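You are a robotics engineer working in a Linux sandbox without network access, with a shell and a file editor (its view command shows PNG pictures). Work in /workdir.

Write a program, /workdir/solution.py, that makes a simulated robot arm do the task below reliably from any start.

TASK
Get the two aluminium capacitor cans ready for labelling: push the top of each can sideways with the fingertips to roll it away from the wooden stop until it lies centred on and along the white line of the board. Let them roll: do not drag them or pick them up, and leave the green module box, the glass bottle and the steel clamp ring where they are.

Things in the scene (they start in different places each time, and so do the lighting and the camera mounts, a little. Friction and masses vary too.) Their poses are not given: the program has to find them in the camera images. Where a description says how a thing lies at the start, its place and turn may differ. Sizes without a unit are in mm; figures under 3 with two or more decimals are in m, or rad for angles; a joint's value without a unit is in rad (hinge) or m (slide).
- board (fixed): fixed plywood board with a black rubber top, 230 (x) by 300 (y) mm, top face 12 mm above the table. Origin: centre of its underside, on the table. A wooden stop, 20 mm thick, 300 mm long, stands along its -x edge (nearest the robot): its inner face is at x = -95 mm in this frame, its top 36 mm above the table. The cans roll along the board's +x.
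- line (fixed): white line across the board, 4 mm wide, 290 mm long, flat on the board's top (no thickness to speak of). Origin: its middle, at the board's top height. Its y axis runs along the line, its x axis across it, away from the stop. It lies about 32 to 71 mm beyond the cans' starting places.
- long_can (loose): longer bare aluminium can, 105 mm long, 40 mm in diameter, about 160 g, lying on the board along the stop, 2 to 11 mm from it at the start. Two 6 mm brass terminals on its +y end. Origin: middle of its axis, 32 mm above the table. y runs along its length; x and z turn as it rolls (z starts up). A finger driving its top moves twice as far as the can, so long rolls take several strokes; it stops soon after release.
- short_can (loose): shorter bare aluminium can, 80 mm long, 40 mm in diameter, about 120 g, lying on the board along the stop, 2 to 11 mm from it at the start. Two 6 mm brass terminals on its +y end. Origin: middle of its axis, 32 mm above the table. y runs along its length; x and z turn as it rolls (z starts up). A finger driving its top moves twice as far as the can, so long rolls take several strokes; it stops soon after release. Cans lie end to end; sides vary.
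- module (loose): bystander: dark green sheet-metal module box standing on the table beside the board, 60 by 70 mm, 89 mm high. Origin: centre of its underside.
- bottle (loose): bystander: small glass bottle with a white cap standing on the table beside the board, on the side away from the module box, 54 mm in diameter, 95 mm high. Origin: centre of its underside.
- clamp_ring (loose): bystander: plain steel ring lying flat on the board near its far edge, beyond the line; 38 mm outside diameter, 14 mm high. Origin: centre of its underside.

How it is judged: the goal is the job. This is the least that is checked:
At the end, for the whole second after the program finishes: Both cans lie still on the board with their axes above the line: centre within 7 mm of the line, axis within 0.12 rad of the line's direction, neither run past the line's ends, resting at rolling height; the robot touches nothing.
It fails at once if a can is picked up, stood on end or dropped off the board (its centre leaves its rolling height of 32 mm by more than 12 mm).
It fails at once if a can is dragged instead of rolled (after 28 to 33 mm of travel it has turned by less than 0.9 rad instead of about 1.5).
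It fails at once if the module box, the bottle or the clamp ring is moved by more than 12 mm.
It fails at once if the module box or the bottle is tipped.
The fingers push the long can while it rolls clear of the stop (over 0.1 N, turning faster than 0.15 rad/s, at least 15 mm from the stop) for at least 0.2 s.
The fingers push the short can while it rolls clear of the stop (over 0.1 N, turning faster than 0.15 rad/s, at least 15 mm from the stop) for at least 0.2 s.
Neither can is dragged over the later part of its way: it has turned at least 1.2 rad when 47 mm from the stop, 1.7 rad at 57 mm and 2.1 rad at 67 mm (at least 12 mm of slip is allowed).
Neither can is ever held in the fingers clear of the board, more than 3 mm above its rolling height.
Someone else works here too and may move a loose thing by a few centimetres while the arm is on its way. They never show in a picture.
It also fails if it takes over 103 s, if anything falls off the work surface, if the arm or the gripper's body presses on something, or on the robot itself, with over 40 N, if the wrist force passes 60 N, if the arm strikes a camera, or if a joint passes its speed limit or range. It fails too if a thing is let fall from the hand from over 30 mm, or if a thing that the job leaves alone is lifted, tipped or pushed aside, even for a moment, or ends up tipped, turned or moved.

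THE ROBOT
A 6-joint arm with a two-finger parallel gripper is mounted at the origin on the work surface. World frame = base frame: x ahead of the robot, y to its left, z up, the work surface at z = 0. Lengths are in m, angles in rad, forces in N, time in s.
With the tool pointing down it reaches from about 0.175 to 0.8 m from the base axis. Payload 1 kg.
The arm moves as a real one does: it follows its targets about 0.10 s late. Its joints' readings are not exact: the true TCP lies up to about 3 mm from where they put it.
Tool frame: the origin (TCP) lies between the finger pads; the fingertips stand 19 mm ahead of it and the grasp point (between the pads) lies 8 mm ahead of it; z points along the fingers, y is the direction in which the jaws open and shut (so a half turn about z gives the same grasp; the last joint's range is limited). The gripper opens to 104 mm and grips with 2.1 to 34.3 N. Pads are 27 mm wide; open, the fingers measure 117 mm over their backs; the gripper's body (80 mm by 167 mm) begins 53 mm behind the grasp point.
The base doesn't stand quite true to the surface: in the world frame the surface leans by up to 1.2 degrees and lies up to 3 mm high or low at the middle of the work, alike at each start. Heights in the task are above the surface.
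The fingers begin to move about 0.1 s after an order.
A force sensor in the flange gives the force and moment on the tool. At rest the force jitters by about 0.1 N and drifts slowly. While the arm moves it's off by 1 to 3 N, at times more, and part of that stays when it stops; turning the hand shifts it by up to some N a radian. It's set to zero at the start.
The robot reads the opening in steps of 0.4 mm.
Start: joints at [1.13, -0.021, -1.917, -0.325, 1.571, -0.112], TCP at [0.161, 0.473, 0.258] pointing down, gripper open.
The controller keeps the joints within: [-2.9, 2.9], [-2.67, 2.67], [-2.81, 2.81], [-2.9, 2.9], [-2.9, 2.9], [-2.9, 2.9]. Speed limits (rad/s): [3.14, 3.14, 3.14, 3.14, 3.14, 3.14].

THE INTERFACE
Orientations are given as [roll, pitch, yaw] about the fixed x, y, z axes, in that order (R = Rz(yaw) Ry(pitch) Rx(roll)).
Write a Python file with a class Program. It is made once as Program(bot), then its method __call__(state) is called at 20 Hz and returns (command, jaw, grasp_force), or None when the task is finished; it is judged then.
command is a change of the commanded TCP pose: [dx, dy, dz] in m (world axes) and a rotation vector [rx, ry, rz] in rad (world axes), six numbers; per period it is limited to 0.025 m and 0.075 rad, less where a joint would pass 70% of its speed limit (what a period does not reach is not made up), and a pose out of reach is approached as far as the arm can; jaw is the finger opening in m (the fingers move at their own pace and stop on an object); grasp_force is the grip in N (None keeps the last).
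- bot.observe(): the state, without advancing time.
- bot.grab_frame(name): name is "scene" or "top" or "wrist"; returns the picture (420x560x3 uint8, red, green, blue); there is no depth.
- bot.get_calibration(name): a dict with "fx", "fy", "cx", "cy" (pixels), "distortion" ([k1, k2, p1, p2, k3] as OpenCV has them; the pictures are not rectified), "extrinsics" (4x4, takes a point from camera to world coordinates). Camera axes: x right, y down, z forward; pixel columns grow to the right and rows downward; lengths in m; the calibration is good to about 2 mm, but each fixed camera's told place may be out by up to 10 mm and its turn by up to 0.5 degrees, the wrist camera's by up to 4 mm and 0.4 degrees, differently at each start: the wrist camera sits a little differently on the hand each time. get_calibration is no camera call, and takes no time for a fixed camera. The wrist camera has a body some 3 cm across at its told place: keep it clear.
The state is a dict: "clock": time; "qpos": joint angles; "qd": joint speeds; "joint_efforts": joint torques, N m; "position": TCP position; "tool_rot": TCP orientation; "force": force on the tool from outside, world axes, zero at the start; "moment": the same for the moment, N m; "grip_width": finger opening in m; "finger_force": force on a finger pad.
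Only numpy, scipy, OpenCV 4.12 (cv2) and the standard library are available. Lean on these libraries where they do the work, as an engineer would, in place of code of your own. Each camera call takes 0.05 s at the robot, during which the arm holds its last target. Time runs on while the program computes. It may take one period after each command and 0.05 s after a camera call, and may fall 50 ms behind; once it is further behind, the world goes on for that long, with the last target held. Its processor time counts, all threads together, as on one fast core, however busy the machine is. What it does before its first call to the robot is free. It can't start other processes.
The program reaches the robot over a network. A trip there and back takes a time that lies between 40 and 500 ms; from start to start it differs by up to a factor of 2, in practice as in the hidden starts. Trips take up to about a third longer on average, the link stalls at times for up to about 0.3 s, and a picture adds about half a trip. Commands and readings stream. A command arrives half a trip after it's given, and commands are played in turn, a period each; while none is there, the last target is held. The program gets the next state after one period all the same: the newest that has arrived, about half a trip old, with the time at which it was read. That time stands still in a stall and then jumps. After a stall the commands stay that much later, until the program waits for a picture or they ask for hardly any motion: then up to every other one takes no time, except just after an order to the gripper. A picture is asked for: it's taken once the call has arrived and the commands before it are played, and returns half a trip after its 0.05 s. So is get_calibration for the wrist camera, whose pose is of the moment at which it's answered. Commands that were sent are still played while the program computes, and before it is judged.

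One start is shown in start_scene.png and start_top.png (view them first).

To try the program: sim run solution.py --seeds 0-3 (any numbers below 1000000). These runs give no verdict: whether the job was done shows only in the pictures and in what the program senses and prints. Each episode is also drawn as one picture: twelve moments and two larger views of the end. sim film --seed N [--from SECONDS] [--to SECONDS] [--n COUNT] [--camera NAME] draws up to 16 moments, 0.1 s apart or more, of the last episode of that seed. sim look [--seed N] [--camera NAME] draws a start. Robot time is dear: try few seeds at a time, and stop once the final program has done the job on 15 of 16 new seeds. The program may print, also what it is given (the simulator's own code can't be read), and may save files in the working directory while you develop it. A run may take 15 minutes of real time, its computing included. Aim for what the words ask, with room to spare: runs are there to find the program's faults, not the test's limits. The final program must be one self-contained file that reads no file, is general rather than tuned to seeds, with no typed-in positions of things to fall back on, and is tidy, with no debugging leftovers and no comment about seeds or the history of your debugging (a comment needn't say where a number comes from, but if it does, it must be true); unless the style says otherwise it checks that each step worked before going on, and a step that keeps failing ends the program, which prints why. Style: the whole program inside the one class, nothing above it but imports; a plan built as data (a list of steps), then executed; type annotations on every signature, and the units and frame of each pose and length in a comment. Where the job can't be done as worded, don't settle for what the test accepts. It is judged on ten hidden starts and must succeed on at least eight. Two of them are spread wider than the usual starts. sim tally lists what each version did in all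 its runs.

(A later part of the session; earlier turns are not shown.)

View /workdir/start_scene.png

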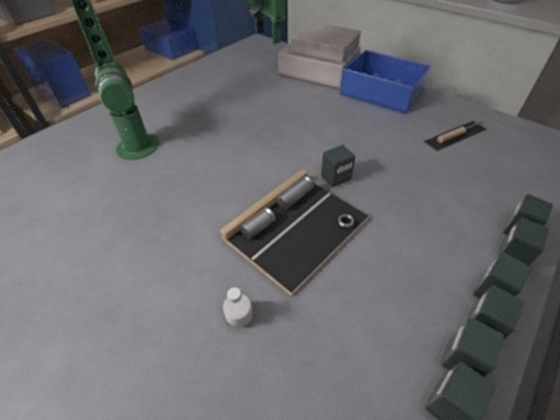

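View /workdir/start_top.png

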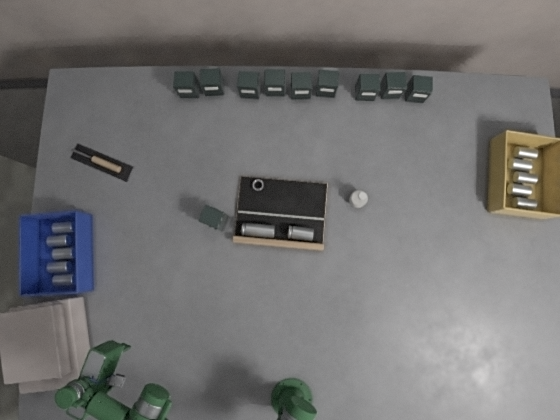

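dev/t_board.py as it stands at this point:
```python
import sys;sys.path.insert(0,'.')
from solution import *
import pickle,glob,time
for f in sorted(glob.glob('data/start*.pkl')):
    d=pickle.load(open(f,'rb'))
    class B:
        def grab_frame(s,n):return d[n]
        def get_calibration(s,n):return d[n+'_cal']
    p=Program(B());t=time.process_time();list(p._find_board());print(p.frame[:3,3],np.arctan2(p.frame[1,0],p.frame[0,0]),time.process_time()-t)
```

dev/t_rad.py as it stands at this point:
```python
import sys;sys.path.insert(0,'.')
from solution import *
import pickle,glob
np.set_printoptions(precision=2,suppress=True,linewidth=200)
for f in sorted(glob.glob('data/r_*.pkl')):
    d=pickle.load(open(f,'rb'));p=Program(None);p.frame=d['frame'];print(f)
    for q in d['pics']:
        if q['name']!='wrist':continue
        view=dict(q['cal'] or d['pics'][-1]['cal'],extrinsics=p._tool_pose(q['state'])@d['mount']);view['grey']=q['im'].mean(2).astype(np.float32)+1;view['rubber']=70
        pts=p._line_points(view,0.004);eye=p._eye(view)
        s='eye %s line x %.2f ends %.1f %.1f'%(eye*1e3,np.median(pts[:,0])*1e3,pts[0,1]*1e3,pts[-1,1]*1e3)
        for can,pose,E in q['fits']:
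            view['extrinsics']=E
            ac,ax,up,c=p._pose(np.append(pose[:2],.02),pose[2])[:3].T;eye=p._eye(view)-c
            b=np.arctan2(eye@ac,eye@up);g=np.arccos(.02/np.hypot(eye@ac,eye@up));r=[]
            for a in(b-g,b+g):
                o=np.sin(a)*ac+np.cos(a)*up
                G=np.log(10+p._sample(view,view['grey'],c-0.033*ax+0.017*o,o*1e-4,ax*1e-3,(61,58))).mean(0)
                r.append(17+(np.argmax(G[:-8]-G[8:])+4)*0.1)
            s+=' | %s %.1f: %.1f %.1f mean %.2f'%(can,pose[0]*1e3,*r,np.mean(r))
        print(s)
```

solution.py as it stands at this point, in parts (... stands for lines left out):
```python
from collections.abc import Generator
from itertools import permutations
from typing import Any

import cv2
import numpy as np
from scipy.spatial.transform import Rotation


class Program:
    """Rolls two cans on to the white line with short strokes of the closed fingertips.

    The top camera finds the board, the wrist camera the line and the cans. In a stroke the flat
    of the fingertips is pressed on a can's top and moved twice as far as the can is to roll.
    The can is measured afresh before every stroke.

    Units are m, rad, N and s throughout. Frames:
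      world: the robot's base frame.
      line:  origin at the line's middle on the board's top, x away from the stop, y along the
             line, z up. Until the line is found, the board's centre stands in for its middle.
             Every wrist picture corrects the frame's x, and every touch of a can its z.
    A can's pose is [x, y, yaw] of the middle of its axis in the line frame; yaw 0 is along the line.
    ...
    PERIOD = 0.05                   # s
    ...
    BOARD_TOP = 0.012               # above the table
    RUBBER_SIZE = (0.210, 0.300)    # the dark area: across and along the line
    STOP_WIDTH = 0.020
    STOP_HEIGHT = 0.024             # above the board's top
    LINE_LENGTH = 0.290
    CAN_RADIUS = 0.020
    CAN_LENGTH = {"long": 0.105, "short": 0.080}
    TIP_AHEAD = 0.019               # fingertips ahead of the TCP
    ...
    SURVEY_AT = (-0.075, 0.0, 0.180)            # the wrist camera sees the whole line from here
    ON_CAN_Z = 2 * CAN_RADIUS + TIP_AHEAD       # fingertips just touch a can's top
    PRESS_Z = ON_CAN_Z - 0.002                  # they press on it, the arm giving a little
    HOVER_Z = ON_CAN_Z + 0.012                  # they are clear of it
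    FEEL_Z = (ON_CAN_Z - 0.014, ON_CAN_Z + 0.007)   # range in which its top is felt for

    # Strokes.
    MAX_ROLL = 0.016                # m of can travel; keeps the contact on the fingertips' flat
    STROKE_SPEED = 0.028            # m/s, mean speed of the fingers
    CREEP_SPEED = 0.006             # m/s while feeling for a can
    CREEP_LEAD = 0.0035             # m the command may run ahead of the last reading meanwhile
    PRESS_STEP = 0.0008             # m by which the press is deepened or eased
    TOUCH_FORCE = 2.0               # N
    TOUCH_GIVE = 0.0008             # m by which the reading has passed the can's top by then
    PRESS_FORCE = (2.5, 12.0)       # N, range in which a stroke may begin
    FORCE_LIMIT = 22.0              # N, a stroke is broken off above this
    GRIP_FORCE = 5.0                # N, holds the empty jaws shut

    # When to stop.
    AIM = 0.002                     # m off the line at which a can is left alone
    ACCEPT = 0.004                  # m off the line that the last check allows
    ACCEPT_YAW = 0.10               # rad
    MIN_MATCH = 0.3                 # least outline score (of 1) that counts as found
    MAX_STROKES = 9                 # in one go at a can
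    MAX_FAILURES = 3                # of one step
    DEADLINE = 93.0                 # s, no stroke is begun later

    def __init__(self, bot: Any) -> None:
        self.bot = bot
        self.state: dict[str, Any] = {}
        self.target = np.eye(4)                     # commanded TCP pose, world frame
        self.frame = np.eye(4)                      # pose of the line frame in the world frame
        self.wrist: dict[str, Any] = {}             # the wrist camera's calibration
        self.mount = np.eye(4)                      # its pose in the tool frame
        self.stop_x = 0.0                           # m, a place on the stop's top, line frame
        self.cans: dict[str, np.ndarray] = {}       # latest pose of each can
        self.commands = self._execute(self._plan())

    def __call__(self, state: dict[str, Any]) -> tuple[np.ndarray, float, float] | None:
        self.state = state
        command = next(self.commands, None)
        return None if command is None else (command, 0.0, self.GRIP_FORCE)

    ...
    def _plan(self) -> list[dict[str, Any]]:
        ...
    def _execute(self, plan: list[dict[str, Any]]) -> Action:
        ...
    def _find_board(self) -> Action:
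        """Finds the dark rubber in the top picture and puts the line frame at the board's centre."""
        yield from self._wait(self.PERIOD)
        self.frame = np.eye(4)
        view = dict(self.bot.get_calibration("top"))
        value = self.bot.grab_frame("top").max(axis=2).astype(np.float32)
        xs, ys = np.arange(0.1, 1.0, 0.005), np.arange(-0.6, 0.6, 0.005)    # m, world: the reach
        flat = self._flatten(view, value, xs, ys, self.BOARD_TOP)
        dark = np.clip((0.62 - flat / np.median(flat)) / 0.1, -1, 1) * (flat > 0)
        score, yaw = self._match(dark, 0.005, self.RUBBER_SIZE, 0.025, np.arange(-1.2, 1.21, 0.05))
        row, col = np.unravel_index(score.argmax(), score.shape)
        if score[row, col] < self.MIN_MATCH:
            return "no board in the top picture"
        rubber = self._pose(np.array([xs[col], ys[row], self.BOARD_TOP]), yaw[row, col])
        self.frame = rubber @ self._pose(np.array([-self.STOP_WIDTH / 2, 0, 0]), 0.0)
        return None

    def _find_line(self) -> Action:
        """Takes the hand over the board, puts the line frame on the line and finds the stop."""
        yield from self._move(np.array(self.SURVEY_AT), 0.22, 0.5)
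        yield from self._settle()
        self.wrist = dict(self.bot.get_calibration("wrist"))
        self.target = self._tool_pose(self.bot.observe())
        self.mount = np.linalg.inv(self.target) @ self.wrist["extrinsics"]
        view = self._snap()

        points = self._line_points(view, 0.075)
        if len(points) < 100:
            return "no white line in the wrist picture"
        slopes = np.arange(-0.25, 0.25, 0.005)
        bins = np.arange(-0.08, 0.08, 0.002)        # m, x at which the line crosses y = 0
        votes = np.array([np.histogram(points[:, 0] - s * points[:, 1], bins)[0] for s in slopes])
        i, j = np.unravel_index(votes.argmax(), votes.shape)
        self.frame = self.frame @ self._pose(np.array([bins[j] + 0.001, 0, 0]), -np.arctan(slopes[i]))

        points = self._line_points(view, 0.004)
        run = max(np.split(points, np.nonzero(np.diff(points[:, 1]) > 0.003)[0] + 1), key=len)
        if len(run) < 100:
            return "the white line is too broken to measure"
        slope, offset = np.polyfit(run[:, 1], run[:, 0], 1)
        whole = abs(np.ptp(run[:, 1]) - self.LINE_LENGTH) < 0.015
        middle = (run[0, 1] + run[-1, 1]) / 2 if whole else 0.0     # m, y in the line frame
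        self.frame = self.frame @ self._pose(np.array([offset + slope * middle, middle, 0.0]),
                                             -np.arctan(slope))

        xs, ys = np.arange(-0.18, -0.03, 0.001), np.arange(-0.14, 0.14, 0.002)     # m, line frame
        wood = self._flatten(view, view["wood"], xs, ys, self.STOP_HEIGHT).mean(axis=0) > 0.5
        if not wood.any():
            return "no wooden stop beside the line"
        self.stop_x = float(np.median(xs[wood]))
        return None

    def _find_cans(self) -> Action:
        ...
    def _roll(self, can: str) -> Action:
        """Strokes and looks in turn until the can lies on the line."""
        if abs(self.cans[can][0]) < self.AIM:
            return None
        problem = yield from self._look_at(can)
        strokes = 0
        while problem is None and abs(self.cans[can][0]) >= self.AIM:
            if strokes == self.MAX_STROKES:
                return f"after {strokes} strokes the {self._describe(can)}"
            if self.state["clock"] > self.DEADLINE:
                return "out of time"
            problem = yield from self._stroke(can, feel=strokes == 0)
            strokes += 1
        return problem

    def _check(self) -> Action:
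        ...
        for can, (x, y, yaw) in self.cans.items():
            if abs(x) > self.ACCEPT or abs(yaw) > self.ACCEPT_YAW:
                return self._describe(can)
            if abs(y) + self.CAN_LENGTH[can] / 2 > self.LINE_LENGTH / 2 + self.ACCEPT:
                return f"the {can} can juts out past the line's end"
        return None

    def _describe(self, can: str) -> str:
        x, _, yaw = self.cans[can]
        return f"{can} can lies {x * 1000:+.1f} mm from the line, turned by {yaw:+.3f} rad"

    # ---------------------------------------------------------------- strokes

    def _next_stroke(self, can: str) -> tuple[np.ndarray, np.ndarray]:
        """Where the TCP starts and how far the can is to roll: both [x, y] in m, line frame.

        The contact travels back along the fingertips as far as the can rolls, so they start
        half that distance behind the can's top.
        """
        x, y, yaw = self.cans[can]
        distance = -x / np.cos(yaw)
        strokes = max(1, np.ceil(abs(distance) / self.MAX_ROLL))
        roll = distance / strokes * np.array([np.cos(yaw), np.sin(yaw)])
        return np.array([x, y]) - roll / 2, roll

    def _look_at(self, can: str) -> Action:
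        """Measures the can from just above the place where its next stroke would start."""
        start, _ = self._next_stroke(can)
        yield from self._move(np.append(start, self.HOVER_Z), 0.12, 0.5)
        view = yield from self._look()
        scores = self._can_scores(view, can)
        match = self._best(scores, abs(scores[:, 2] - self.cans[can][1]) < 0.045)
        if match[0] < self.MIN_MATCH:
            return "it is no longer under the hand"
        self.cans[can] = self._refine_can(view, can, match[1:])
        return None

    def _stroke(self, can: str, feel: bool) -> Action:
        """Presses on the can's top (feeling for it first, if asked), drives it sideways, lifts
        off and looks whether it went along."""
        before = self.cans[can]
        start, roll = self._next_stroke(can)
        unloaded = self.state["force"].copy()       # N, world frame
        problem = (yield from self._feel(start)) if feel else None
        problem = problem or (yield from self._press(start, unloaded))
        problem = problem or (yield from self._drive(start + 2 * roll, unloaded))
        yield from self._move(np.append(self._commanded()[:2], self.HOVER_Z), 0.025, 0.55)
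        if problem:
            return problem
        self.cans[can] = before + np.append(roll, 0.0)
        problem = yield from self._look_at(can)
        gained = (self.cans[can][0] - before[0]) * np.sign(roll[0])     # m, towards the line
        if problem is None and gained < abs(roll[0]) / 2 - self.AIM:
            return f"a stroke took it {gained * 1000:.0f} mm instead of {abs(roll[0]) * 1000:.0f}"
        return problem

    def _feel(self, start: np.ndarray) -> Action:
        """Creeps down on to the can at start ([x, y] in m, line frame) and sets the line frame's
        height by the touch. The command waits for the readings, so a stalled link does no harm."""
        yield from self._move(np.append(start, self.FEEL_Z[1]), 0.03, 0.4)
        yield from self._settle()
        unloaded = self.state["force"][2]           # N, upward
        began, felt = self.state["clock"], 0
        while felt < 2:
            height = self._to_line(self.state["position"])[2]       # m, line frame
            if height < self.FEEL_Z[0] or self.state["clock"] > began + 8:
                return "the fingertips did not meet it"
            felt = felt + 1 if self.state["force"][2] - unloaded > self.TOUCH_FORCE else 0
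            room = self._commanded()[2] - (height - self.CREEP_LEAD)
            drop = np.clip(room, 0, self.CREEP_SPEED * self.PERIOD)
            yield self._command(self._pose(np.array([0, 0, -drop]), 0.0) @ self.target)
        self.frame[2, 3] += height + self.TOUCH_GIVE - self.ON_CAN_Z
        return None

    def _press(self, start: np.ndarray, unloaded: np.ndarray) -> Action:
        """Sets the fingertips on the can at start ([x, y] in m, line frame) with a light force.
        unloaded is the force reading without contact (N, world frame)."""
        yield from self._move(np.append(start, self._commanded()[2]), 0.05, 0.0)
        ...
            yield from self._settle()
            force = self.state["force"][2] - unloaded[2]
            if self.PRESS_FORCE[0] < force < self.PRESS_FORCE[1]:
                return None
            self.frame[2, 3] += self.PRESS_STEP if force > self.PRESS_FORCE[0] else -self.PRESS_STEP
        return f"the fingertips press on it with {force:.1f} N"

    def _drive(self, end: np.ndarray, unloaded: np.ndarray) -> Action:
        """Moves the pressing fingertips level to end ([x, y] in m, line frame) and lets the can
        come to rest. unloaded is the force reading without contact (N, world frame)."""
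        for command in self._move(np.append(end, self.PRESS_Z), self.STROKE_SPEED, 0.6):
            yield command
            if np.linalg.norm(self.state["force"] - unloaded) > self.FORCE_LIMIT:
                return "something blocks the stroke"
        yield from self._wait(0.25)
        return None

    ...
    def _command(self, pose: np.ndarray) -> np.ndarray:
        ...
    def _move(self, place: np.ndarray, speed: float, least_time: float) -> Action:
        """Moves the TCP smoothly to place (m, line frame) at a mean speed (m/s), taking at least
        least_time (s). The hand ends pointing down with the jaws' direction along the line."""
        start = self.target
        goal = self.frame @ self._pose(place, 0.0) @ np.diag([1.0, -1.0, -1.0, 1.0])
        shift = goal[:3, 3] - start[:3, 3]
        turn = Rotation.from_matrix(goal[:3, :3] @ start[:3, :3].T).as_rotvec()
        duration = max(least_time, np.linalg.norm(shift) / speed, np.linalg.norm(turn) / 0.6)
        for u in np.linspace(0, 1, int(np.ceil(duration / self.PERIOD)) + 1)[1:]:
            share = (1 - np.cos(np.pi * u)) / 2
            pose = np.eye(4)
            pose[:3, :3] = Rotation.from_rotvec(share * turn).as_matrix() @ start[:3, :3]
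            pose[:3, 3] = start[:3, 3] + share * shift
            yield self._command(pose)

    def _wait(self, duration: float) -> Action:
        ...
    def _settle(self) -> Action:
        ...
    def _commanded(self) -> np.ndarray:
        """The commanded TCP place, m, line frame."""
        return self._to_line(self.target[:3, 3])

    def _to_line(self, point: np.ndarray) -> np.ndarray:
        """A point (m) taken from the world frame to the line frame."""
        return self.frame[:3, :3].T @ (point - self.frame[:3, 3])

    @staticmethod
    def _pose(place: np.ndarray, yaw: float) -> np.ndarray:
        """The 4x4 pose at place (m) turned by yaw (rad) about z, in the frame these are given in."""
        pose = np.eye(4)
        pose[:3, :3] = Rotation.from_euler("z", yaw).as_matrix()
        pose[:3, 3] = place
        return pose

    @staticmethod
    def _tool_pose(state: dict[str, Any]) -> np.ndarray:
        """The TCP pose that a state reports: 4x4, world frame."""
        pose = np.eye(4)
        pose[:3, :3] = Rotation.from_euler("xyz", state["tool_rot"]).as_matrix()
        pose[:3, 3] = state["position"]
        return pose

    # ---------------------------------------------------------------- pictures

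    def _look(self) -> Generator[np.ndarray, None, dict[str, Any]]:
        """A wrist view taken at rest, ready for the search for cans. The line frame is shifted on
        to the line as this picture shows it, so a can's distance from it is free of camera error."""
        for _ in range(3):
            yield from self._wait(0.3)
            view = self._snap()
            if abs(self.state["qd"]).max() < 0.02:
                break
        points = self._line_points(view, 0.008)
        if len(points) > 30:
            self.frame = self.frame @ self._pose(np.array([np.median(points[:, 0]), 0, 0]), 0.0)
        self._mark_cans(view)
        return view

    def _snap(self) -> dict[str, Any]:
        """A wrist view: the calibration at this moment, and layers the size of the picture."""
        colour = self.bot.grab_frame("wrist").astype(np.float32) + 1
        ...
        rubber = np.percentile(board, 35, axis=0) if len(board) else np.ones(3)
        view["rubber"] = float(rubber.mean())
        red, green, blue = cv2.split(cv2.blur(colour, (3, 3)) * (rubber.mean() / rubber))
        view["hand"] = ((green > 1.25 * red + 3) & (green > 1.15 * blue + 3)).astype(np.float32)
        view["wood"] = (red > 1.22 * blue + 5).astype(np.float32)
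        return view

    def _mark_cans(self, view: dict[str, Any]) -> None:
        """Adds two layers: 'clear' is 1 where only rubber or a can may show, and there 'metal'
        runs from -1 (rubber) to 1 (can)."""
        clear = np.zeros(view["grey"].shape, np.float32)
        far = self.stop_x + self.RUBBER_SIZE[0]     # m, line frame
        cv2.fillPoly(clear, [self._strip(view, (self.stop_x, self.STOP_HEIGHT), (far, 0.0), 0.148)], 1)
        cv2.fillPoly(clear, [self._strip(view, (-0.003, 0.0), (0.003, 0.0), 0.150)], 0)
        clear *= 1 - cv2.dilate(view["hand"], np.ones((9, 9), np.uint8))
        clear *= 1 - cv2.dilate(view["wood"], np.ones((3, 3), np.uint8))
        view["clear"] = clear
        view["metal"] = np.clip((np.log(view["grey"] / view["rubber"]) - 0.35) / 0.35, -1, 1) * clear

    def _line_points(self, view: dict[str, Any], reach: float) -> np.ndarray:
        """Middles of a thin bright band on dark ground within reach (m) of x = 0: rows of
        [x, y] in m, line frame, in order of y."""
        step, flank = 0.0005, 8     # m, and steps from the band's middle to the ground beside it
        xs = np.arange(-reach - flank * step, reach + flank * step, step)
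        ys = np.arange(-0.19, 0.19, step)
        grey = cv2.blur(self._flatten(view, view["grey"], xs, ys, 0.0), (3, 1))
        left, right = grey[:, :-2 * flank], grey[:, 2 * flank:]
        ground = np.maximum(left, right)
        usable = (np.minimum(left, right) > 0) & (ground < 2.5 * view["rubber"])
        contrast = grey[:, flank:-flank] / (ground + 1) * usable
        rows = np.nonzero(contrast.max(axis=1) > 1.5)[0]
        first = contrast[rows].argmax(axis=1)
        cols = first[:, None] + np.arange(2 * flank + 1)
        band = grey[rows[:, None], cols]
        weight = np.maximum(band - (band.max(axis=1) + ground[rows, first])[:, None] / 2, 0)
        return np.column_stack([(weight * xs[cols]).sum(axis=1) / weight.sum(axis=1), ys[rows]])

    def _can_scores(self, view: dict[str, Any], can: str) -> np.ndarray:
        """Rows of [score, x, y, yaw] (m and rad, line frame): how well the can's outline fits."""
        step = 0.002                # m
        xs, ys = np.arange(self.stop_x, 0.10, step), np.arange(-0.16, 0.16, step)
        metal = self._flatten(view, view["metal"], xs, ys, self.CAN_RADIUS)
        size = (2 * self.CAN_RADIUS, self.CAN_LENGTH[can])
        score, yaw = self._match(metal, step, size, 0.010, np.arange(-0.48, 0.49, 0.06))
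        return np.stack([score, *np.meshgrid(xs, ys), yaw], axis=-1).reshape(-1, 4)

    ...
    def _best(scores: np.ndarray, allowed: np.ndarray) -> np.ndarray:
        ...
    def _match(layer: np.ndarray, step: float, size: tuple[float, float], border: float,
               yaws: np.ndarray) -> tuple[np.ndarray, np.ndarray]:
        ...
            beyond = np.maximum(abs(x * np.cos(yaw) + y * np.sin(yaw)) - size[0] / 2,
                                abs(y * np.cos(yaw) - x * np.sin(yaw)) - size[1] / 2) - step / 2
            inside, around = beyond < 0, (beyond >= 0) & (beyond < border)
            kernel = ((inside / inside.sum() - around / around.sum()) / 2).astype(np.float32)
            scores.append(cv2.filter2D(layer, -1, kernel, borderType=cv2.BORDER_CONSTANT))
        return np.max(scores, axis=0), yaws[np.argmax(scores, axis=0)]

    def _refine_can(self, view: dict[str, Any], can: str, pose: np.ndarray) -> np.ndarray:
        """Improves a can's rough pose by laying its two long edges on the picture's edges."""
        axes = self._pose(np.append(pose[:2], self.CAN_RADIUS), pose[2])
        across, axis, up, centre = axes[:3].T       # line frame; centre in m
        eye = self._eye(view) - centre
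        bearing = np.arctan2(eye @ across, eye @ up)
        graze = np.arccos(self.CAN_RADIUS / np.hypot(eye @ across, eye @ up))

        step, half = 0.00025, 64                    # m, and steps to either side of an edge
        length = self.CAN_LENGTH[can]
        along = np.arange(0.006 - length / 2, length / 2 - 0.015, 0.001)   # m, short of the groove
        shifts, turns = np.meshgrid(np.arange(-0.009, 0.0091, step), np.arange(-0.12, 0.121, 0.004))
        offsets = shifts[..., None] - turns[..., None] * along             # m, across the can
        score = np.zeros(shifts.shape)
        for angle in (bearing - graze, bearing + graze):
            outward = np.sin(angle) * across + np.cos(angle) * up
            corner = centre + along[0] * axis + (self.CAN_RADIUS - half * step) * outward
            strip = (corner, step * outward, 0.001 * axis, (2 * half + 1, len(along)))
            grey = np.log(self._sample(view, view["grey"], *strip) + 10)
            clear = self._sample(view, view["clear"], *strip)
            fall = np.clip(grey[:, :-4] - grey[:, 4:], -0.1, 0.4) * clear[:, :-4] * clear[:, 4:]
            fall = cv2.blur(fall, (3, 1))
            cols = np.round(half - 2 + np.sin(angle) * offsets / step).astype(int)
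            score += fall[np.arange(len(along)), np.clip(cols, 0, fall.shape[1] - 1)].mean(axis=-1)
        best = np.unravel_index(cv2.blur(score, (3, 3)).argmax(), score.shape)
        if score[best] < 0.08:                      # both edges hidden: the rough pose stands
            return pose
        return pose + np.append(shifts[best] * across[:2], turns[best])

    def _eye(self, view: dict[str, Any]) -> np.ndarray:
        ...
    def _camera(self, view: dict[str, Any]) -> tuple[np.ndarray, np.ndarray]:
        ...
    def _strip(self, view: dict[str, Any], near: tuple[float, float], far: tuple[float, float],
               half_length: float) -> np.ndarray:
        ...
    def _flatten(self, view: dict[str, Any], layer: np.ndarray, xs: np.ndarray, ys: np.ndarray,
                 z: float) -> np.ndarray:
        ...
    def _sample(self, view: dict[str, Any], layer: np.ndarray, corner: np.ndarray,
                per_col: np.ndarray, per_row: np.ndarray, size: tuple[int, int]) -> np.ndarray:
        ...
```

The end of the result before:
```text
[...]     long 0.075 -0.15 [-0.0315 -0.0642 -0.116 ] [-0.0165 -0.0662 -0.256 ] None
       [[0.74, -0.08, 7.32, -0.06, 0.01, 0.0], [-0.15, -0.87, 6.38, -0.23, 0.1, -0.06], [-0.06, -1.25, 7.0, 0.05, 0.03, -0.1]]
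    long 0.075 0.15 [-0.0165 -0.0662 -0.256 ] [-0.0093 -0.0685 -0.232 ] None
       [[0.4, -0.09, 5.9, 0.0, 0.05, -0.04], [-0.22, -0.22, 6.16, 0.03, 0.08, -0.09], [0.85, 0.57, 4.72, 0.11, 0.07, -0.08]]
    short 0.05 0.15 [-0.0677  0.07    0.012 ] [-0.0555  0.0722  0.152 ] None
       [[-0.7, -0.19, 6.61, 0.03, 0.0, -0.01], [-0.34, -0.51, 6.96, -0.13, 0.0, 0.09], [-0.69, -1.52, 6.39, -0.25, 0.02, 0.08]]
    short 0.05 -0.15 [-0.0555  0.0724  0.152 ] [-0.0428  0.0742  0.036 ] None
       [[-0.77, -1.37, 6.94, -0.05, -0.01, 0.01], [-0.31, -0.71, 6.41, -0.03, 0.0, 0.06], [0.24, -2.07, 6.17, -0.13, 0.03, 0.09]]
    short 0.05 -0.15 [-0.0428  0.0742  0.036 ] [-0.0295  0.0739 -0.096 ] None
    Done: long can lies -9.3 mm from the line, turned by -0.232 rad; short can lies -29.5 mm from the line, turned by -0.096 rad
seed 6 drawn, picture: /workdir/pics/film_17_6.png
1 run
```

```bash
cd /workdir; python3 - <<'E'
s=open('solution.py').read()
def rep(a,b):
    global s
    assert s.count(a)==1,a
    s=s.replace(a,b)
def between(a,b,new):
    global s
    i=s.index(a);j=s.index(b,i);s=s[:i]+new+s[j:]
rep('''"""Rolls two cans on to the white line with short strokes of the closed fingertips.''','''"""Rolls two cans on to the white line with short strokes of the fingertips.''')
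rep('''    The can is measured afresh before every stroke.
''','''    The can is measured afresh before every stroke. One that lies askew is steered as it rolls:
    the fingertips are spread to its ends and the hand turns during the stroke.
''')
rep("    STROKE_SPEED =","""    LOST_MOTION = 0.0015            # m of the fingers' travel that the can does not follow
    STEER_ABOVE = 0.06              # rad of skew from which a stroke steers
    MAX_STEER = 0.15                # rad in one stroke
    STEER_INSET = 0.015             # m from a can's ends to the pads while steering
    STROKE_SPEED =""")
rep("    ACCEPT = 0.004","    AIM_YAW = 0.08                  # rad of skew at which it is\n    ACCEPT = 0.004")
rep("    ACCEPT_YAW = 0.10               # rad\n","    ACCEPT_YAW = 0.10               # rad of skew that it allows\n")
rep("        self.commands = self._execute","        self.jaw = 0.0                              # m, commanded opening\n        self.commands = self._execute")
rep("(command, 0.0, self.GRIP_FORCE)","(command, self.jaw, self.GRIP_FORCE)")
rep("""        if abs(self.cans[can][0]) < self.AIM:
            return None
        problem = yield from self._look_at(can)""","""        if self._in_place(can):
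            return None
        problem = yield from self._look_at(can)""")
rep("while problem is None and abs(self.cans[can][0]) >= self.AIM:","while problem is None and not self._in_place(can):")
rep("    def _describe(self, can: str) -> str:\n","""    def _in_place(self, can: str) -> bool:
        \"\"\"Whether the can needs no further stroke.\"\"\"
        x, _, yaw = self.cans[can]
        return abs(x) < self.AIM and abs(yaw) < self.AIM_YAW

    def _describe(self, can: str) -> str:
        \"\"\"Says in words how the can lies.\"\"\"
""")
between("    def _next_stroke(","    def _look_at(",'''    def _next_stroke(self, can: str) -> tuple[np.ndarray, np.ndarray]:
        """Where the TCP starts ([x, y]) and by how much the can's pose is to change ([x, y, yaw]):
        m and rad, line frame.

        The contact travels back along the fingertips as far as the can rolls, so they start
        half that distance behind the can's top.
        """
        x, y, yaw = self.cans[can]
        turn = np.clip(-yaw, -self.MAX_STEER, self.MAX_STEER) if abs(yaw) > self.STEER_ABOVE else 0.0
        heading = yaw + turn / 2
        distance = -x / np.cos(heading)
        strokes = max(1, np.ceil((abs(distance) - self.AIM / 2) / self.MAX_ROLL))
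        roll = distance / strokes * np.array([np.cos(heading), np.sin(heading)])
        return np.array([x, y]) - roll / 2, np.append(roll, turn)

''')
between("    def _stroke(","    def _feel(",'''    def _stroke(self, can: str, feel: bool) -> Action:
        """Presses on the can's top (feeling for it first, if asked), drives it sideways, lifts
        off and looks whether it went along."""
        before = self.cans[can]
        start, change = self._next_stroke(can)
        end = start + 2 * change[:2] + [np.sign(change[0]) * self.LOST_MOTION, 0.0]   # m, line frame
        problem = (yield from self._spread(can, start)) if change[2] else None
        unloaded = self.state["force"].copy()       # N, world frame
        if feel:
            problem = problem or (yield from self._feel(start))
        problem = problem or (yield from self._press(start, unloaded))
        problem = problem or (yield from self._drive(end, change[2], unloaded))
        yield from self._move(np.append(self._commanded()[:2], self.HOVER_Z), 0.025, 0.55)
        self.jaw, self.hand_yaw = 0.0, 0.0
        if problem:
            return problem
        self.cans[can] = before + change
        problem = yield from self._look_at(can)
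        gained = (self.cans[can][0] - before[0]) * np.sign(change[0])       # m, towards the line
        if problem is None and gained < abs(change[0]) / 2 - self.AIM:
            return f"a stroke took it {gained * 1000:.0f} mm instead of {abs(change[0]) * 1000:.0f}"
        return problem

    def _spread(self, can: str, start: np.ndarray) -> Action:
        """Lines the hand up with the can above start ([x, y] in m, line frame) and opens the jaws
        so that a fingertip stands over each of its ends."""
        self.jaw = self.CAN_LENGTH[can] - 2 * self.STEER_INSET
        self.hand_yaw = self.cans[can][2]
        yield from self._move(np.append(start, self.HOVER_Z), 0.05, 0.5)
        for _ in range(4):
            yield from self._settle()
            if abs(self.state["grip_width"] - self.jaw) < 0.002:
                return None
        return "the jaws did not open"

''')
between("    def _drive(","        for command in self._move(np.append(end",'''    def _drive(self, end: np.ndarray, turn: float, unloaded: np.ndarray) -> Action:
        """Moves the pressing fingertips level to end ([x, y] in m, line frame), turning the hand by
        turn (rad), and lets the can come to rest. unloaded is as for _press."""
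        self.hand_yaw += turn
''')
rep("self.STROKE_SPEED, 0.6):","self.STROKE_SPEED, 1.2 if turn else 0.6):")
rep("        self.commands = self._execute","        self.hand_yaw = 0.0                         # rad, line frame; 0 has the jaws along the line\n        self.commands = self._execute")
rep("The hand ends pointing down with the jaws' direction along the line.","The hand ends pointing down, turned to hand_yaw.")
rep("self._pose(place, 0.0) @ np.diag","self._pose(place, self.hand_yaw) @ np.diag")
rep("""        size = (2 * self.CAN_RADIUS, self.CAN_LENGTH[can])
""","""        nearer = 1 + 0.8 * self.CAN_RADIUS / self._eye(view)[2]     # the can's top looks longer
        size = (2 * self.CAN_RADIUS, self.CAN_LENGTH[can] * nearer)
""")
rep("        score = np.zeros(shifts.shape)\n","        edges = []\n")
between("            score += fall[","    def _eye(",'''            edges.append(fall[np.arange(len(along)), np.clip(cols, 0, fall.shape[1] - 1)].mean(axis=-1))
        near, far = (cv2.blur(edge, (3, 3)) for edge in edges)
        # The can may look a few steps thinner or thicker than it is; the true width is preferred.
        score = np.max([np.roll(near, -k, axis=1) + np.roll(far, k, axis=1) - 0.005 * abs(k)
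                        for k in range(-4, 7)], axis=0)
        best = np.unravel_index(score.argmax(), score.shape)
        if score[best] < 0.08:                      # both edges hidden: the rough pose stands
            return pose
        return pose + np.append(shifts[best] * across[:2], turns[best])

''')
open('solution.py','w').write(s)
E
cat > dev/replay.py <<'E'
import sys;sys.path.insert(0,'.')
from solution import *
import pickle,glob
def replay(f,tf=None,verbose=True):
    d=pickle.load(open(f,'rb'));p=Program(None);p.mount=d['mount'];p.stop_x=d['stop_x'];out=[]
    for q in d['pics']:
        if not q['fits']:continue
        p.frame=q.get('frame',d['frame']).copy();p.wrist=q['cal']
        class B:
            def grab_frame(s,n):return q['im'] if tf is None else tf(q['im'])
            def observe(s):return q['state']
        p.bot=B();g=p._look()
        try:
            while True:next(g)
        except StopIteration as e:view=e.value
        for can,pose,E in q['fits']:
            S=p._can_scores(view,can);m=p._best(S,abs(S[:,2]-pose[1])<0.045);r=p._refine_can(view,can,m[1:])
            other=p._best(S,(abs(S[:,2]-pose[1])<0.045)&(abs(S[:,1]-pose[0])>0.035))[0]
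            out.append((can,*r,m[0],other,m[1]-r[0],r[0]-pose[0],len(q['fits'])))
    return out
if __name__=='__main__':
  np.set_printoptions(linewidth=200,precision=2,suppress=True)
  for f in sorted(glob.glob('data/r_*.pkl')):
    o=replay(f)
    for can in('long','short'):
        a=np.array([x[1:] for x in o if x[0]==can])
        print(f[7:12],can,'y',(a[:,1]*1e3).round(),'yaw',(a[:,2]*1e3).round(),'score %.2f false %.2f coarse %.1f dx %.1f'%(a[:,3].min(),a[:,4].max(),abs(a[:,5]).max()*1e3,abs(a[:,6]).max()*1e3))
E
python3 dev/replay.py
```

```text
23789 long y [-68. -70. -70. -70. -70. -70.] yaw [ 4.  0.  0. -4. -4.  0.] score 0.60 false 0.15 coarse 2.5 dx 0.3
23789 short y [72. 68. 66. 66. 66. 74.] yaw [24. 28. 24. 24. 24. 32.] score 0.57 false 0.17 coarse 4.3 dx 0.5
30674 long y [-70. -66. -66. -66. -68. -68. -66. -66. -70.] yaw [16. 12. 12. 16. 16. 12. 12. 12. 20.] score 0.49 false 0.24 coarse 3.5 dx 1.5
30674 short y [72. 66. 66. 66. 66. 66. 66. 66. 72.] yaw [16. 16.  8.  8. 12.  8.  4.  4. 16.] score 0.54 false 0.17 coarse 4.0 dx 1.5
35912 long y [70. 64. 64. 64. 64. 70.] yaw [  4. -12.  -4.  -4.  -4.   0.] score 0.51 false 0.19 coarse 2.2 dx 1.0
35912 short y [-70. -70. -70. -70. -72. -70.] yaw [  0.  -8.  -8.  -8. -12.   0.] score 0.44 false 0.17 coarse 4.7 dx 1.5
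55705 long y [-66. -68. -66. -68. -68. -68. -66.] yaw [-20. -28. -28. -24. -28. -28. -20.] score 0.62 false 0.18 coarse 3.0 dx 1.5
55705 short y [76. 74. 74. 74. 74. 74. 72. 76.] yaw [12.  4.  0.  4.  4. -4.  0. 12.] score 0.56 false 0.16 coarse 4.0 dx 1.2
63838 long y [-68. -68. -68. -68. -68. -70.] yaw [-20. -20. -20. -24. -24. -16.] score 0.48 false 0.17 coarse 3.8 dx 0.5
63838 short y [76. 74. 74. 74. 74. 78.] yaw [20. 16. 16. 12.  4. 20.] score 0.47 false 0.17 coarse 7.0 dx 1.0
70701 long y [72. 70. 68. 68. 68. 68. 72.] yaw [ -8. -16. -12.  -4. -12.  -8.   0.] score 0.54 false 0.18 coarse 3.0 dx 1.3
70701 short y [-70. -68. -68. -70. -70. -70. -72. -72.] yaw [-12. -12. -16. -12. -16. -12. -20.  -4.] score 0.48 false 0.17 coarse 2.7 dx 0.8
```

```bash
cd /workdir; python3 - <<'E'
s=open('solution.py').read()
def rep(a,b):
    global s
    assert s.count(a)==1,a
    s=s.replace(a,b)
rep("DEADLINE = 93.0","DEADLINE = 90.0")
rep("self._line_points(view, 0.075)","self._line_points(view, 0.09)")
rep("bins = np.arange(-0.08, 0.08, 0.002)        #","bins = np.arange(-0.09, 0.09, 0.002)        #")
open('solution.py','w').write(s)
E
cat > dev/stress.py <<'E'
import sys;sys.path.insert(0,'dev')
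from replay import *
rng=np.random.default_rng(0)
u8=lambda x:np.clip(x,0,255).astype(np.uint8)
Y,X=np.mgrid[:420,:560]
T={'dark':lambda i:u8(i*0.45+rng.normal(0,4,i.shape)),'bright':lambda i:u8(i*1.6),'flat':lambda i:u8(255*(i/255)**0.7),'warm':lambda i:u8(i*[1.12,1,0.82]),'cold':lambda i:u8(i*[0.88,1,1.14]),
'glare':lambda i:u8(i+70*np.exp(-((X-330)**2+(Y-170)**2)/2/70**2)[...,None]),'shade':lambda i:u8(i*(1-0.45/(1+np.exp(-(Y-190)/15)))[...,None])}
for n,t in T.items():
    o=sum([replay(f,t) for f in sorted(glob.glob('data/r_*.pkl'))],[]);a=np.array([x[1:] for x in o])
    print(n,'score min %.2f p10 %.2f false %.2f dx max %.1f yaw max %.3f'%(a[:,3].min(),np.percentile(a[:,3],10),a[:,4].max(),abs(a[:,6]).max()*1e3,abs(a[:,2]).max()))
E
python3 dev/stress.py
cat solution.py dev/wrap.py > dev/upset.py; cat >> dev/upset.py <<'E'

_Q=Program
class Program(_Q):
    lie=None;force=None
    def _plan(self):
        p=super()._plan()
        return p[:3]+[{"name":"upset","do":self._upset,"args":(),"redo":"upset"}]+p[3:]
    def _next_stroke(self,can):
        if self.force is not None:
            return self.cans[can][:2]-self.force[:2]/2,self.force
        return super()._next_stroke(can)
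    def _stroke(self,can,feel):
        if self.lie==can and not feel:
            self.lie=None;self.cans[can]=self.cans[can]+[0.03,0,0];self.ev.append('-- stale by 30 mm')
        return (yield from super()._stroke(can,feel))
    def _upset(self):
        old=dict(self.cans)
        for can,L in (('long',[(0.012,0,0.13),(0.012,0,0.13)]),('short',[(0.016,0,0)]*3)):
            for k,c in enumerate(L):
                self.force=np.array(c)
                if k==0: yield from self._look_at(can)
                yield from self._stroke(can,k==0)
        self.force=None;self.cans['long']=old['long'];self.cans['short']=self.cans['short']+[0,-0.03,0];self.lie='short';self.ev.append('-- upset done')
E
sim run dev/upset.py --seeds 5
```

```text
dark score min 0.44 p10 0.50 false 0.25 dx max 1.5 yaw max 0.032
bright score min 0.37 p10 0.47 false 0.24 dx max 1.8 yaw max 0.060
flat score min 0.33 p10 0.42 false 0.19 dx max 2.2 yaw max 0.060
warm score min 0.44 p10 0.49 false 0.24 dx max 1.5 yaw max 0.032
cold score min 0.44 p10 0.49 false 0.24 dx max 1.5 yaw max 0.032
glare score min 0.35 p10 0.46 false 0.32 dx max 7.7 yaw max 0.240
shade score min 0.14 p10 0.35 false 0.38 dx max 139.3 yaw max 0.068
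seed 5: ran (70.35 s, 0.33 s of it while the program computed)
  peaks (forces smoothed over 0.04 s; joint_speed as a share of its limit): {'wrist_N': 8.67, 'joint_speed': 0.25}
  printed:
    Done: long can lies -0.5 mm from the line, turned by +0.012 rad; short can lies -1.7 mm from the line, turned by +0.024 rad
    key 63838 frame [0.5572 0.0632 0.0071] yaw -0.14 stop -0.067
      6.4 long  x  -35.5 y  -68.2 yaw -0.020 | vs expected   nan   nan | coarse  -3.5 sc 0.57
      6.4 short x  -37.0 y   76.0 yaw  0.024 | vs expected   nan   nan | coarse  -2.0 sc 0.58
      8.4 long  x  -36.2 y  -68.0 yaw -0.020 | vs expected  -0.7   0.2 | coarse  -0.8 sc 0.49 | F 6.0 z 9.4
     16.6 long  x  -24.5 y  -65.7 yaw  0.100 | vs expected  -0.3   2.3 | coarse  -2.5 sc 0.50 | F 4.1 z 9.4
     22.2 long  x  -13.5 y  -63.6 yaw  0.224 | vs expected  -1.0   2.1 | coarse  -1.5 sc 0.55
     25.0 short x  -38.0 y   74.0 yaw  0.016 | vs expected  -1.0  -2.0 | coarse  -1.0 sc 0.50 | F 7.1 z 7.2
     32.5 short x  -22.3 y   71.4 yaw  0.000 | vs expected  -0.3  -2.6 | coarse  -4.7 sc 0.47 | F 3.6 z 7.2
     37.2 short x   -6.5 y   74.1 yaw  0.012 | vs expected  -0.2   2.7 | coarse  -2.5 sc 0.60 | F 3.2 z 7.2
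     41.9 short x    9.0 y   74.7 yaw  0.008 | vs expected  -0.5   0.6 | coarse  -6.0 sc 0.48
    -- upset done
     43.9 long  x  -13.3 y  -65.7 yaw  0.232 | vs expected  22.2   2.5 | coarse  -1.7 sc 0.63 | F 7.5 z 9.3
     51.8 long  x   -0.0 y  -63.4 yaw  0.084 | vs expected  -0.0   0.2 | coarse  -5.0 sc 0.55 | F 2.7 z 9.3
     57.4 long  x   -0.7 y  -64.0 yaw  0.004 | vs expected  -0.7  -0.6 | coarse  -4.3 sc 0.55
     59.1 short x    8.7 y   80.7 yaw  0.016 | vs expected  -0.2  36.0 | coarse  -5.7 sc 0.46 | F 6.4 z 7.1
     66.7 short x   -1.3 y   72.3 yaw  0.004 | vs expected  -1.3  -8.2 | coarse  -5.7 sc 0.49
     68.8 long  x   -0.5 y  -66.0 yaw  0.012 | vs expected   0.3  -2.0 | coarse  -0.5 sc 0.66
     68.8 short x   -1.7 y   78.0 yaw  0.024 | vs expected  -0.5   5.7 | coarse   0.7 sc 0.60
seed 5 drawn, picture: /workdir/pics/film_18_5.png
1 run
```

```bash
cd /workdir; cp solution.py dev/sol_v3.py; python3 - <<'E'
s=open('solution.py').read()
def rep(a,b):
    global s
    assert s.count(a)==1,a
    s=s.replace(a,b)
def between(a,b,new):
    global s
    i=s.index(a);j=s.index(b,i);s=s[:i]+new+s[j:]
between("    @staticmethod\n    def _match(","    def _refine_can(",'''    @staticmethod
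    def _match(layer: np.ndarray, weight: np.ndarray, step: float, size: tuple[float, float],
               border: float, yaws: np.ndarray) -> tuple[np.ndarray, np.ndarray]:
        """For each cell of layer (step m wide), the best score and yaw (rad) of a rectangle of
        size (m). The score is the layer's mean inside less its mean in a border (m) around it,
        over the cells that have weight, and shrinks if few of them have."""
        half = int((np.hypot(*size) / 2 + border) / step) + 1
        x, y = np.meshgrid(*[np.arange(-half, half + 1) * step] * 2)
        both = cv2.merge([layer * weight, weight])
        scores = []
        for yaw in yaws:
            beyond = np.maximum(abs(x * np.cos(yaw) + y * np.sin(yaw)) - size[0] / 2,
                                abs(y * np.cos(yaw) - x * np.sin(yaw)) - size[1] / 2) - step / 2
            (inner, inner_seen), (outer, outer_seen) = (
                cv2.split(cv2.filter2D(both, -1, np.float32(part / part.sum()),
                                       borderType=cv2.BORDER_CONSTANT))
                for part in (beyond < 0, (beyond >= 0) & (beyond < border)))
            contrast = inner / (inner_seen + 1e-3) - outer / (outer_seen + 1e-3)
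            scores.append(contrast * np.clip(inner_seen / 0.7, 0, 1) * np.clip(outer_seen / 0.3, 0, 1))
        return np.max(scores, axis=0), yaws[np.argmax(scores, axis=0)]

''')
between("        dark = np.clip((0.62","        row, col =",'''        dark = np.clip(np.log(np.median(flat) / (flat + 1)), 0, 0.8)
        score, yaw = self._match(dark, np.float32(flat > 0), 0.005, self.RUBBER_SIZE, 0.025,
                                 np.arange(-1.2, 1.21, 0.05))
''')
between('''        metal = self._flatten(view, view["metal"]''',"        nearer =",'''        bright = np.log(np.clip(view["grey"] / view["rubber"], 0.5, 2.2))
        bright, clear = (self._flatten(view, layer, xs, ys, self.CAN_RADIUS)
                         for layer in (bright, view["clear"]))
''')
rep("self._match(metal, step,","self._match(bright, clear, step,")
between("    def _mark_cans(","        clear = np.zeros",'''    def _clear_area(self, view: dict[str, Any]) -> np.ndarray:
        """A layer that is 1 where only rubber or a can may show: not the line, stop, table or hand."""
''')
between('        view["clear"] = clear',"    def _line_points(","        return clear\n\n")
rep("        self._mark_cans(view)\n",'        view["clear"] = self._clear_area(view)\n')
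open('solution.py','w').write(s)
E
python3 dev/t_board.py; time python3 dev/replay.py; python3 dev/stress.py
```

```text
[0.60544664 0.0379552  0.012     ] -0.29999999999999916 0.6044896300000001
[0.59544664 0.1820448  0.012     ] 0.30000000000000143 0.45034245500000014
[0.5800125  0.03450021 0.012     ] 0.05000000000000115 0.44215247999999985
[ 0.54060627 -0.05157102  0.012     ] -0.3499999999999992 0.436978769
[0.70044664 0.0229552  0.012     ] -0.29999999999999916 0.4455825990000002
[0.59011229 0.05649438 0.012     ] -0.149999999999999 0.45154530699999995
23789 long y [-68. -70. -70. -70. -70. -72.] yaw [ 4.  0.  0. -4. -4.  0.] score 0.70 false 0.16 coarse 2.8 dx 0.3
23789 short y [72. 68. 66. 66. 66. 74.] yaw [24. 28. 24. 24. 24. 32.] score 0.73 false 0.16 coarse 2.3 dx 0.5
30674 long y [-68. -66. -66. -66. -68. -68. -66. -66. -70.] yaw [16. 12. 12. 16. 16. 12. 12. 12. 20.] score 0.64 false 0.35 coarse 2.3 dx 1.5
30674 short y [72. 66. 66. 66. 66. 66. 66. 66. 72.] yaw [16. 16.  8.  8. 12.  8.  4.  4. 16.] score 0.70 false 0.34 coarse 2.5 dx 1.5
35912 long y [70. 64. 64. 64. 64. 70.] yaw [  4. -12.  -4.  -4.  -4.   0.] score 0.60 false 0.17 coarse 3.3 dx 1.0
35912 short y [-71. -70. -70. -70. -72. -70.] yaw [  0.  -8.  -8.  -8. -12.   0.] score 0.49 false 0.19 coarse 5.2 dx 1.5
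55705 long y [-66. -68. -68. -68. -68. -68. -66.] yaw [-20. -28. -28. -24. -28. -28. -20.] score 0.72 false 0.17 coarse 3.0 dx 1.5
55705 short y [76. 74. 74. 70. 70. 72. 72. 76.] yaw [12.  4.  0.  4.  4. -4.  0. 12.] score 0.64 false 0.15 coarse 4.0 dx 1.2
63838 long y [-68. -68. -66. -63. -66. -63. -64. -66.] yaw [-20. -20. 100. 228. 232.  84.   4.  12.] score 0.79 false 0.34 coarse 5.0 dx 0.3
63838 short y [76. 74. 74. 74. 74. 81. 72. 78.] yaw [20. 16. 12. 12.  8. 16.  4. 24.] score 0.63 false 0.30 coarse 5.7 dx 0.2
70701 long y [70. 68. 68. 68. 68. 68. 70.] yaw [ -8. -16. -12.  -4. -12.  -8.   0.] score 0.58 false 0.18 coarse 3.5 dx 1.3
70701 short y [-70. -68. -68. -72. -72. -72. -72. -72.] yaw [-12. -12. -16. -12. -12. -12. -20.  -4.] score 0.48 false 0.11 coarse 3.0 dx 0.8
dark score min 0.49 p10 0.58 false 0.35 dx max 1.5 yaw max 0.228
bright score min 0.44 p10 0.51 false 0.35 dx max 2.7 yaw max 0.232
flat score min 0.37 p10 0.44 false 0.28 dx max 2.2 yaw max 0.232
warm score min 0.48 p10 0.58 false 0.35 dx max 1.5 yaw max 0.232
cold score min 0.48 p10 0.59 false 0.35 dx max 1.5 yaw max 0.228
glare score min 0.27 p10 0.45 false 0.28 dx max 7.7 yaw max 0.300
shade score min 0.45 p10 0.56 false 0.36 dx max 1.8 yaw max 0.232

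real	0m10.586s
user	0m10.927s
sys	0m0.695s
```

```bash
cd /workdir; mkdir -p data/tops; for s in $(seq 500 523); do f=$(sim look --seed $s --camera top | sed 's/picture: //'); mv $f data/tops/$s.png; done
cat > dev/t_tops.py <<'E'
import sys;sys.path.insert(0,'.')
from solution import *
import pickle,glob
cal=pickle.load(open('data/start00.pkl','rb'))['top_cal'];T=[]
class P(Program):
    def _match(s,*a):
        r=Program._match(*a);sc=r[0].copy();i=np.unravel_index(sc.argmax(),sc.shape);s.top=sc[i];sc[max(0,i[0]-35):i[0]+35,max(0,i[1]-35):i[1]+35]=0;s.sec=sc.max();return r
for f in sorted(glob.glob('data/tops/*')):
    im=cv2.imread(f)
    class B:
        def grab_frame(s,n):return im[...,::-1]
        def get_calibration(s,n):return cal
    p=P(B());list(p._find_board());print(f[-7:-4],p.frame[:2,3].round(2),'%.2f  %.2f vs %.2f'%(np.arctan2(p.frame[1,0],p.frame[0,0]),p.top,p.sec))
    cv2.polylines(im,[p._strip(cal,(-.115,0),(.115,0),.15)],True,(0,0,255));T.append(im[120:320,150:430])
cv2.imwrite('dev/o.png',np.vstack([np.hstack(T[i:i+6]) for i in range(0,24,6)]))
E
python3 dev/t_tops.py
cat solution.py dev/wrap.py > dev/upset.py; cat >> dev/upset.py <<'E'

_Q=Program
class Program(_Q):
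    lies={'long':0.03,'short':0.018}
    def _stroke(self,can,feel):
        if can in self.lies and not feel:
            d=self.lies.pop(can);self.cans[can]=self.cans[can]+[d,0,0];self.ev.append('-- stale by %g'%d)
        return (yield from super()._stroke(can,feel))
E
sim run dev/upset.py --seeds 7
```

View /workdir/dev/o.png

```text
500 [0.63 0.09] -0.05  0.57 vs 0.19
501 [ 0.53 -0.04] 0.05  0.58 vs 0.24
502 [ 0.5 -0.1] -0.05  0.60 vs 0.20
503 [ 0.63 -0.02] 0.05  0.62 vs 0.18
504 [ 0.66 -0.16] 0.15  0.59 vs 0.17
505 [0.6  0.08] 0.35  0.57 vs 0.17
506 [ 0.65 -0.1 ] -0.10  0.61 vs 0.18
507 [ 0.56 -0.1 ] 0.05  0.58 vs 0.18
508 [ 0.66 -0.19] -0.25  0.53 vs 0.18
509 [0.58 0.  ] 0.10  0.55 vs 0.17
510 [0.56 0.11] -0.05  0.56 vs 0.16
511 [0.6  0.05] 0.30  0.57 vs 0.20
512 [0.68 0.15] -0.20  0.59 vs 0.16
513 [ 0.52 -0.01] -0.05  0.59 vs 0.16
514 [0.5  0.16] -0.05  0.55 vs 0.14
515 [ 0.59 -0.13] 0.35  0.54 vs 0.20
516 [0.6  0.02] 0.00  0.60 vs 0.17
517 [ 0.55 -0.04] -0.25  0.57 vs 0.20
518 [0.63 0.19] 0.15  0.54 vs 0.21
519 [ 0.62 -0.17] 0.00  0.44 vs 0.16
520 [0.67 0.02] -0.10  0.58 vs 0.21
521 [ 0.54 -0.15] -0.30  0.55 vs 0.14
522 [ 0.61 -0.04] -0.15  0.56 vs 0.20
523 [0.57 0.06] 0.10  0.58 vs 0.21
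seed 7: ran (70.14 s, 2.16 s of it while the program computed)
  peaks (forces smoothed over 0.04 s; joint_speed as a share of its limit): {'wrist_N': 9.43, 'joint_speed': 0.25}
  printed:
    'roll long can' failed, trying again: the fingertips press on it with -0.1 N
    'roll short can' failed, trying again: a stroke took it -5 mm instead of 13
    Done: long can lies -0.7 mm from the line, turned by -0.012 rad; short can lies -0.2 mm from the line, turned by +0.000 rad
    key 36275 frame [0.4774 0.0718 0.0096] yaw -0.17 stop -0.075
      6.3 long  x  -42.3 y   71.9 yaw -0.012 | vs expected   nan   nan | coarse  -1.2 sc 1.02
      6.3 short x  -44.7 y  -74.0 yaw  0.000 | vs expected   nan   nan | coarse  -2.8 sc 1.02
      8.4 long  x  -41.0 y   68.0 yaw -0.020 | vs expected   1.3  -3.9 | coarse  -2.5 sc 1.01 | F 7.2 z 7.3
     16.2 long  x  -29.5 y   68.0 yaw -0.020 | vs expected  -2.2   0.3 | coarse  -0.0 sc 0.99
    -- stale by 0.03 | F -0.1 z 4.1
     22.9 long  x  -30.2 y   74.0 yaw -0.012 | vs expected -30.8   6.0 | coarse  -1.3 sc 1.12
     22.9 short x  -46.0 y  -76.0 yaw  0.004 | vs expected  -1.3  -2.0 | coarse  -1.5 sc 1.07
     24.9 long  x  -30.0 y   68.0 yaw -0.020 | vs expected   0.3  -6.0 | coarse  -1.5 sc 0.98 | F 6.2 z 7.2
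     31.3 long  x  -14.5 y   67.8 yaw -0.020 | vs expected   0.5   0.1 | coarse  -3.0 sc 0.97 | F 3.8 z 7.2
     35.9 long  x   -0.3 y   65.8 yaw -0.020 | vs expected  -0.3  -1.7 | coarse  -3.2 sc 0.69
     38.0 short x  -45.5 y  -72.0 yaw  0.000 | vs expected   0.5   4.0 | coarse  -2.0 sc 0.90 | F 7.2 z 9.6
     44.5 short x  -31.0 y  -72.0 yaw  0.000 | vs expected  -0.7   0.0 | coarse  -0.5 sc 0.94
    -- stale by 0.018 | F 4.1 z 8.8
     49.9 short x  -18.5 y  -72.0 yaw  0.004 | vs expected -18.5   0.0 | coarse  -3.0 sc 0.81
     52.8 long  x   -0.7 y   72.0 yaw -0.012 | vs expected  -0.5   6.2 | coarse  -0.8 sc 0.86
     52.8 short x  -18.7 y  -74.0 yaw  0.008 | vs expected  -0.3  -2.0 | coarse   1.2 sc 0.97
     55.1 short x  -18.7 y  -72.0 yaw  0.000 | vs expected   0.0   2.0 | coarse  -0.8 sc 0.88 | F 6.8 z 9.6
     61.5 short x   -9.0 y  -72.0 yaw -0.004 | vs expected   0.4   0.0 | coarse  -2.5 sc 0.84 | F 4.2 z 9.6
     65.6 short x   -0.7 y  -72.0 yaw -0.004 | vs expected  -0.7   0.0 | coarse  -0.8 sc 0.67
     68.5 long  x   -0.7 y   72.0 yaw -0.012 | vs expected   0.0   0.0 | coarse  -0.8 sc 0.85
     68.5 short x   -0.2 y  -74.0 yaw  0.000 | vs expected   0.5  -2.0 | coarse  -1.3 sc 0.78
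seed 7 drawn, picture: /workdir/pics/film_19_7.png
1 run
```

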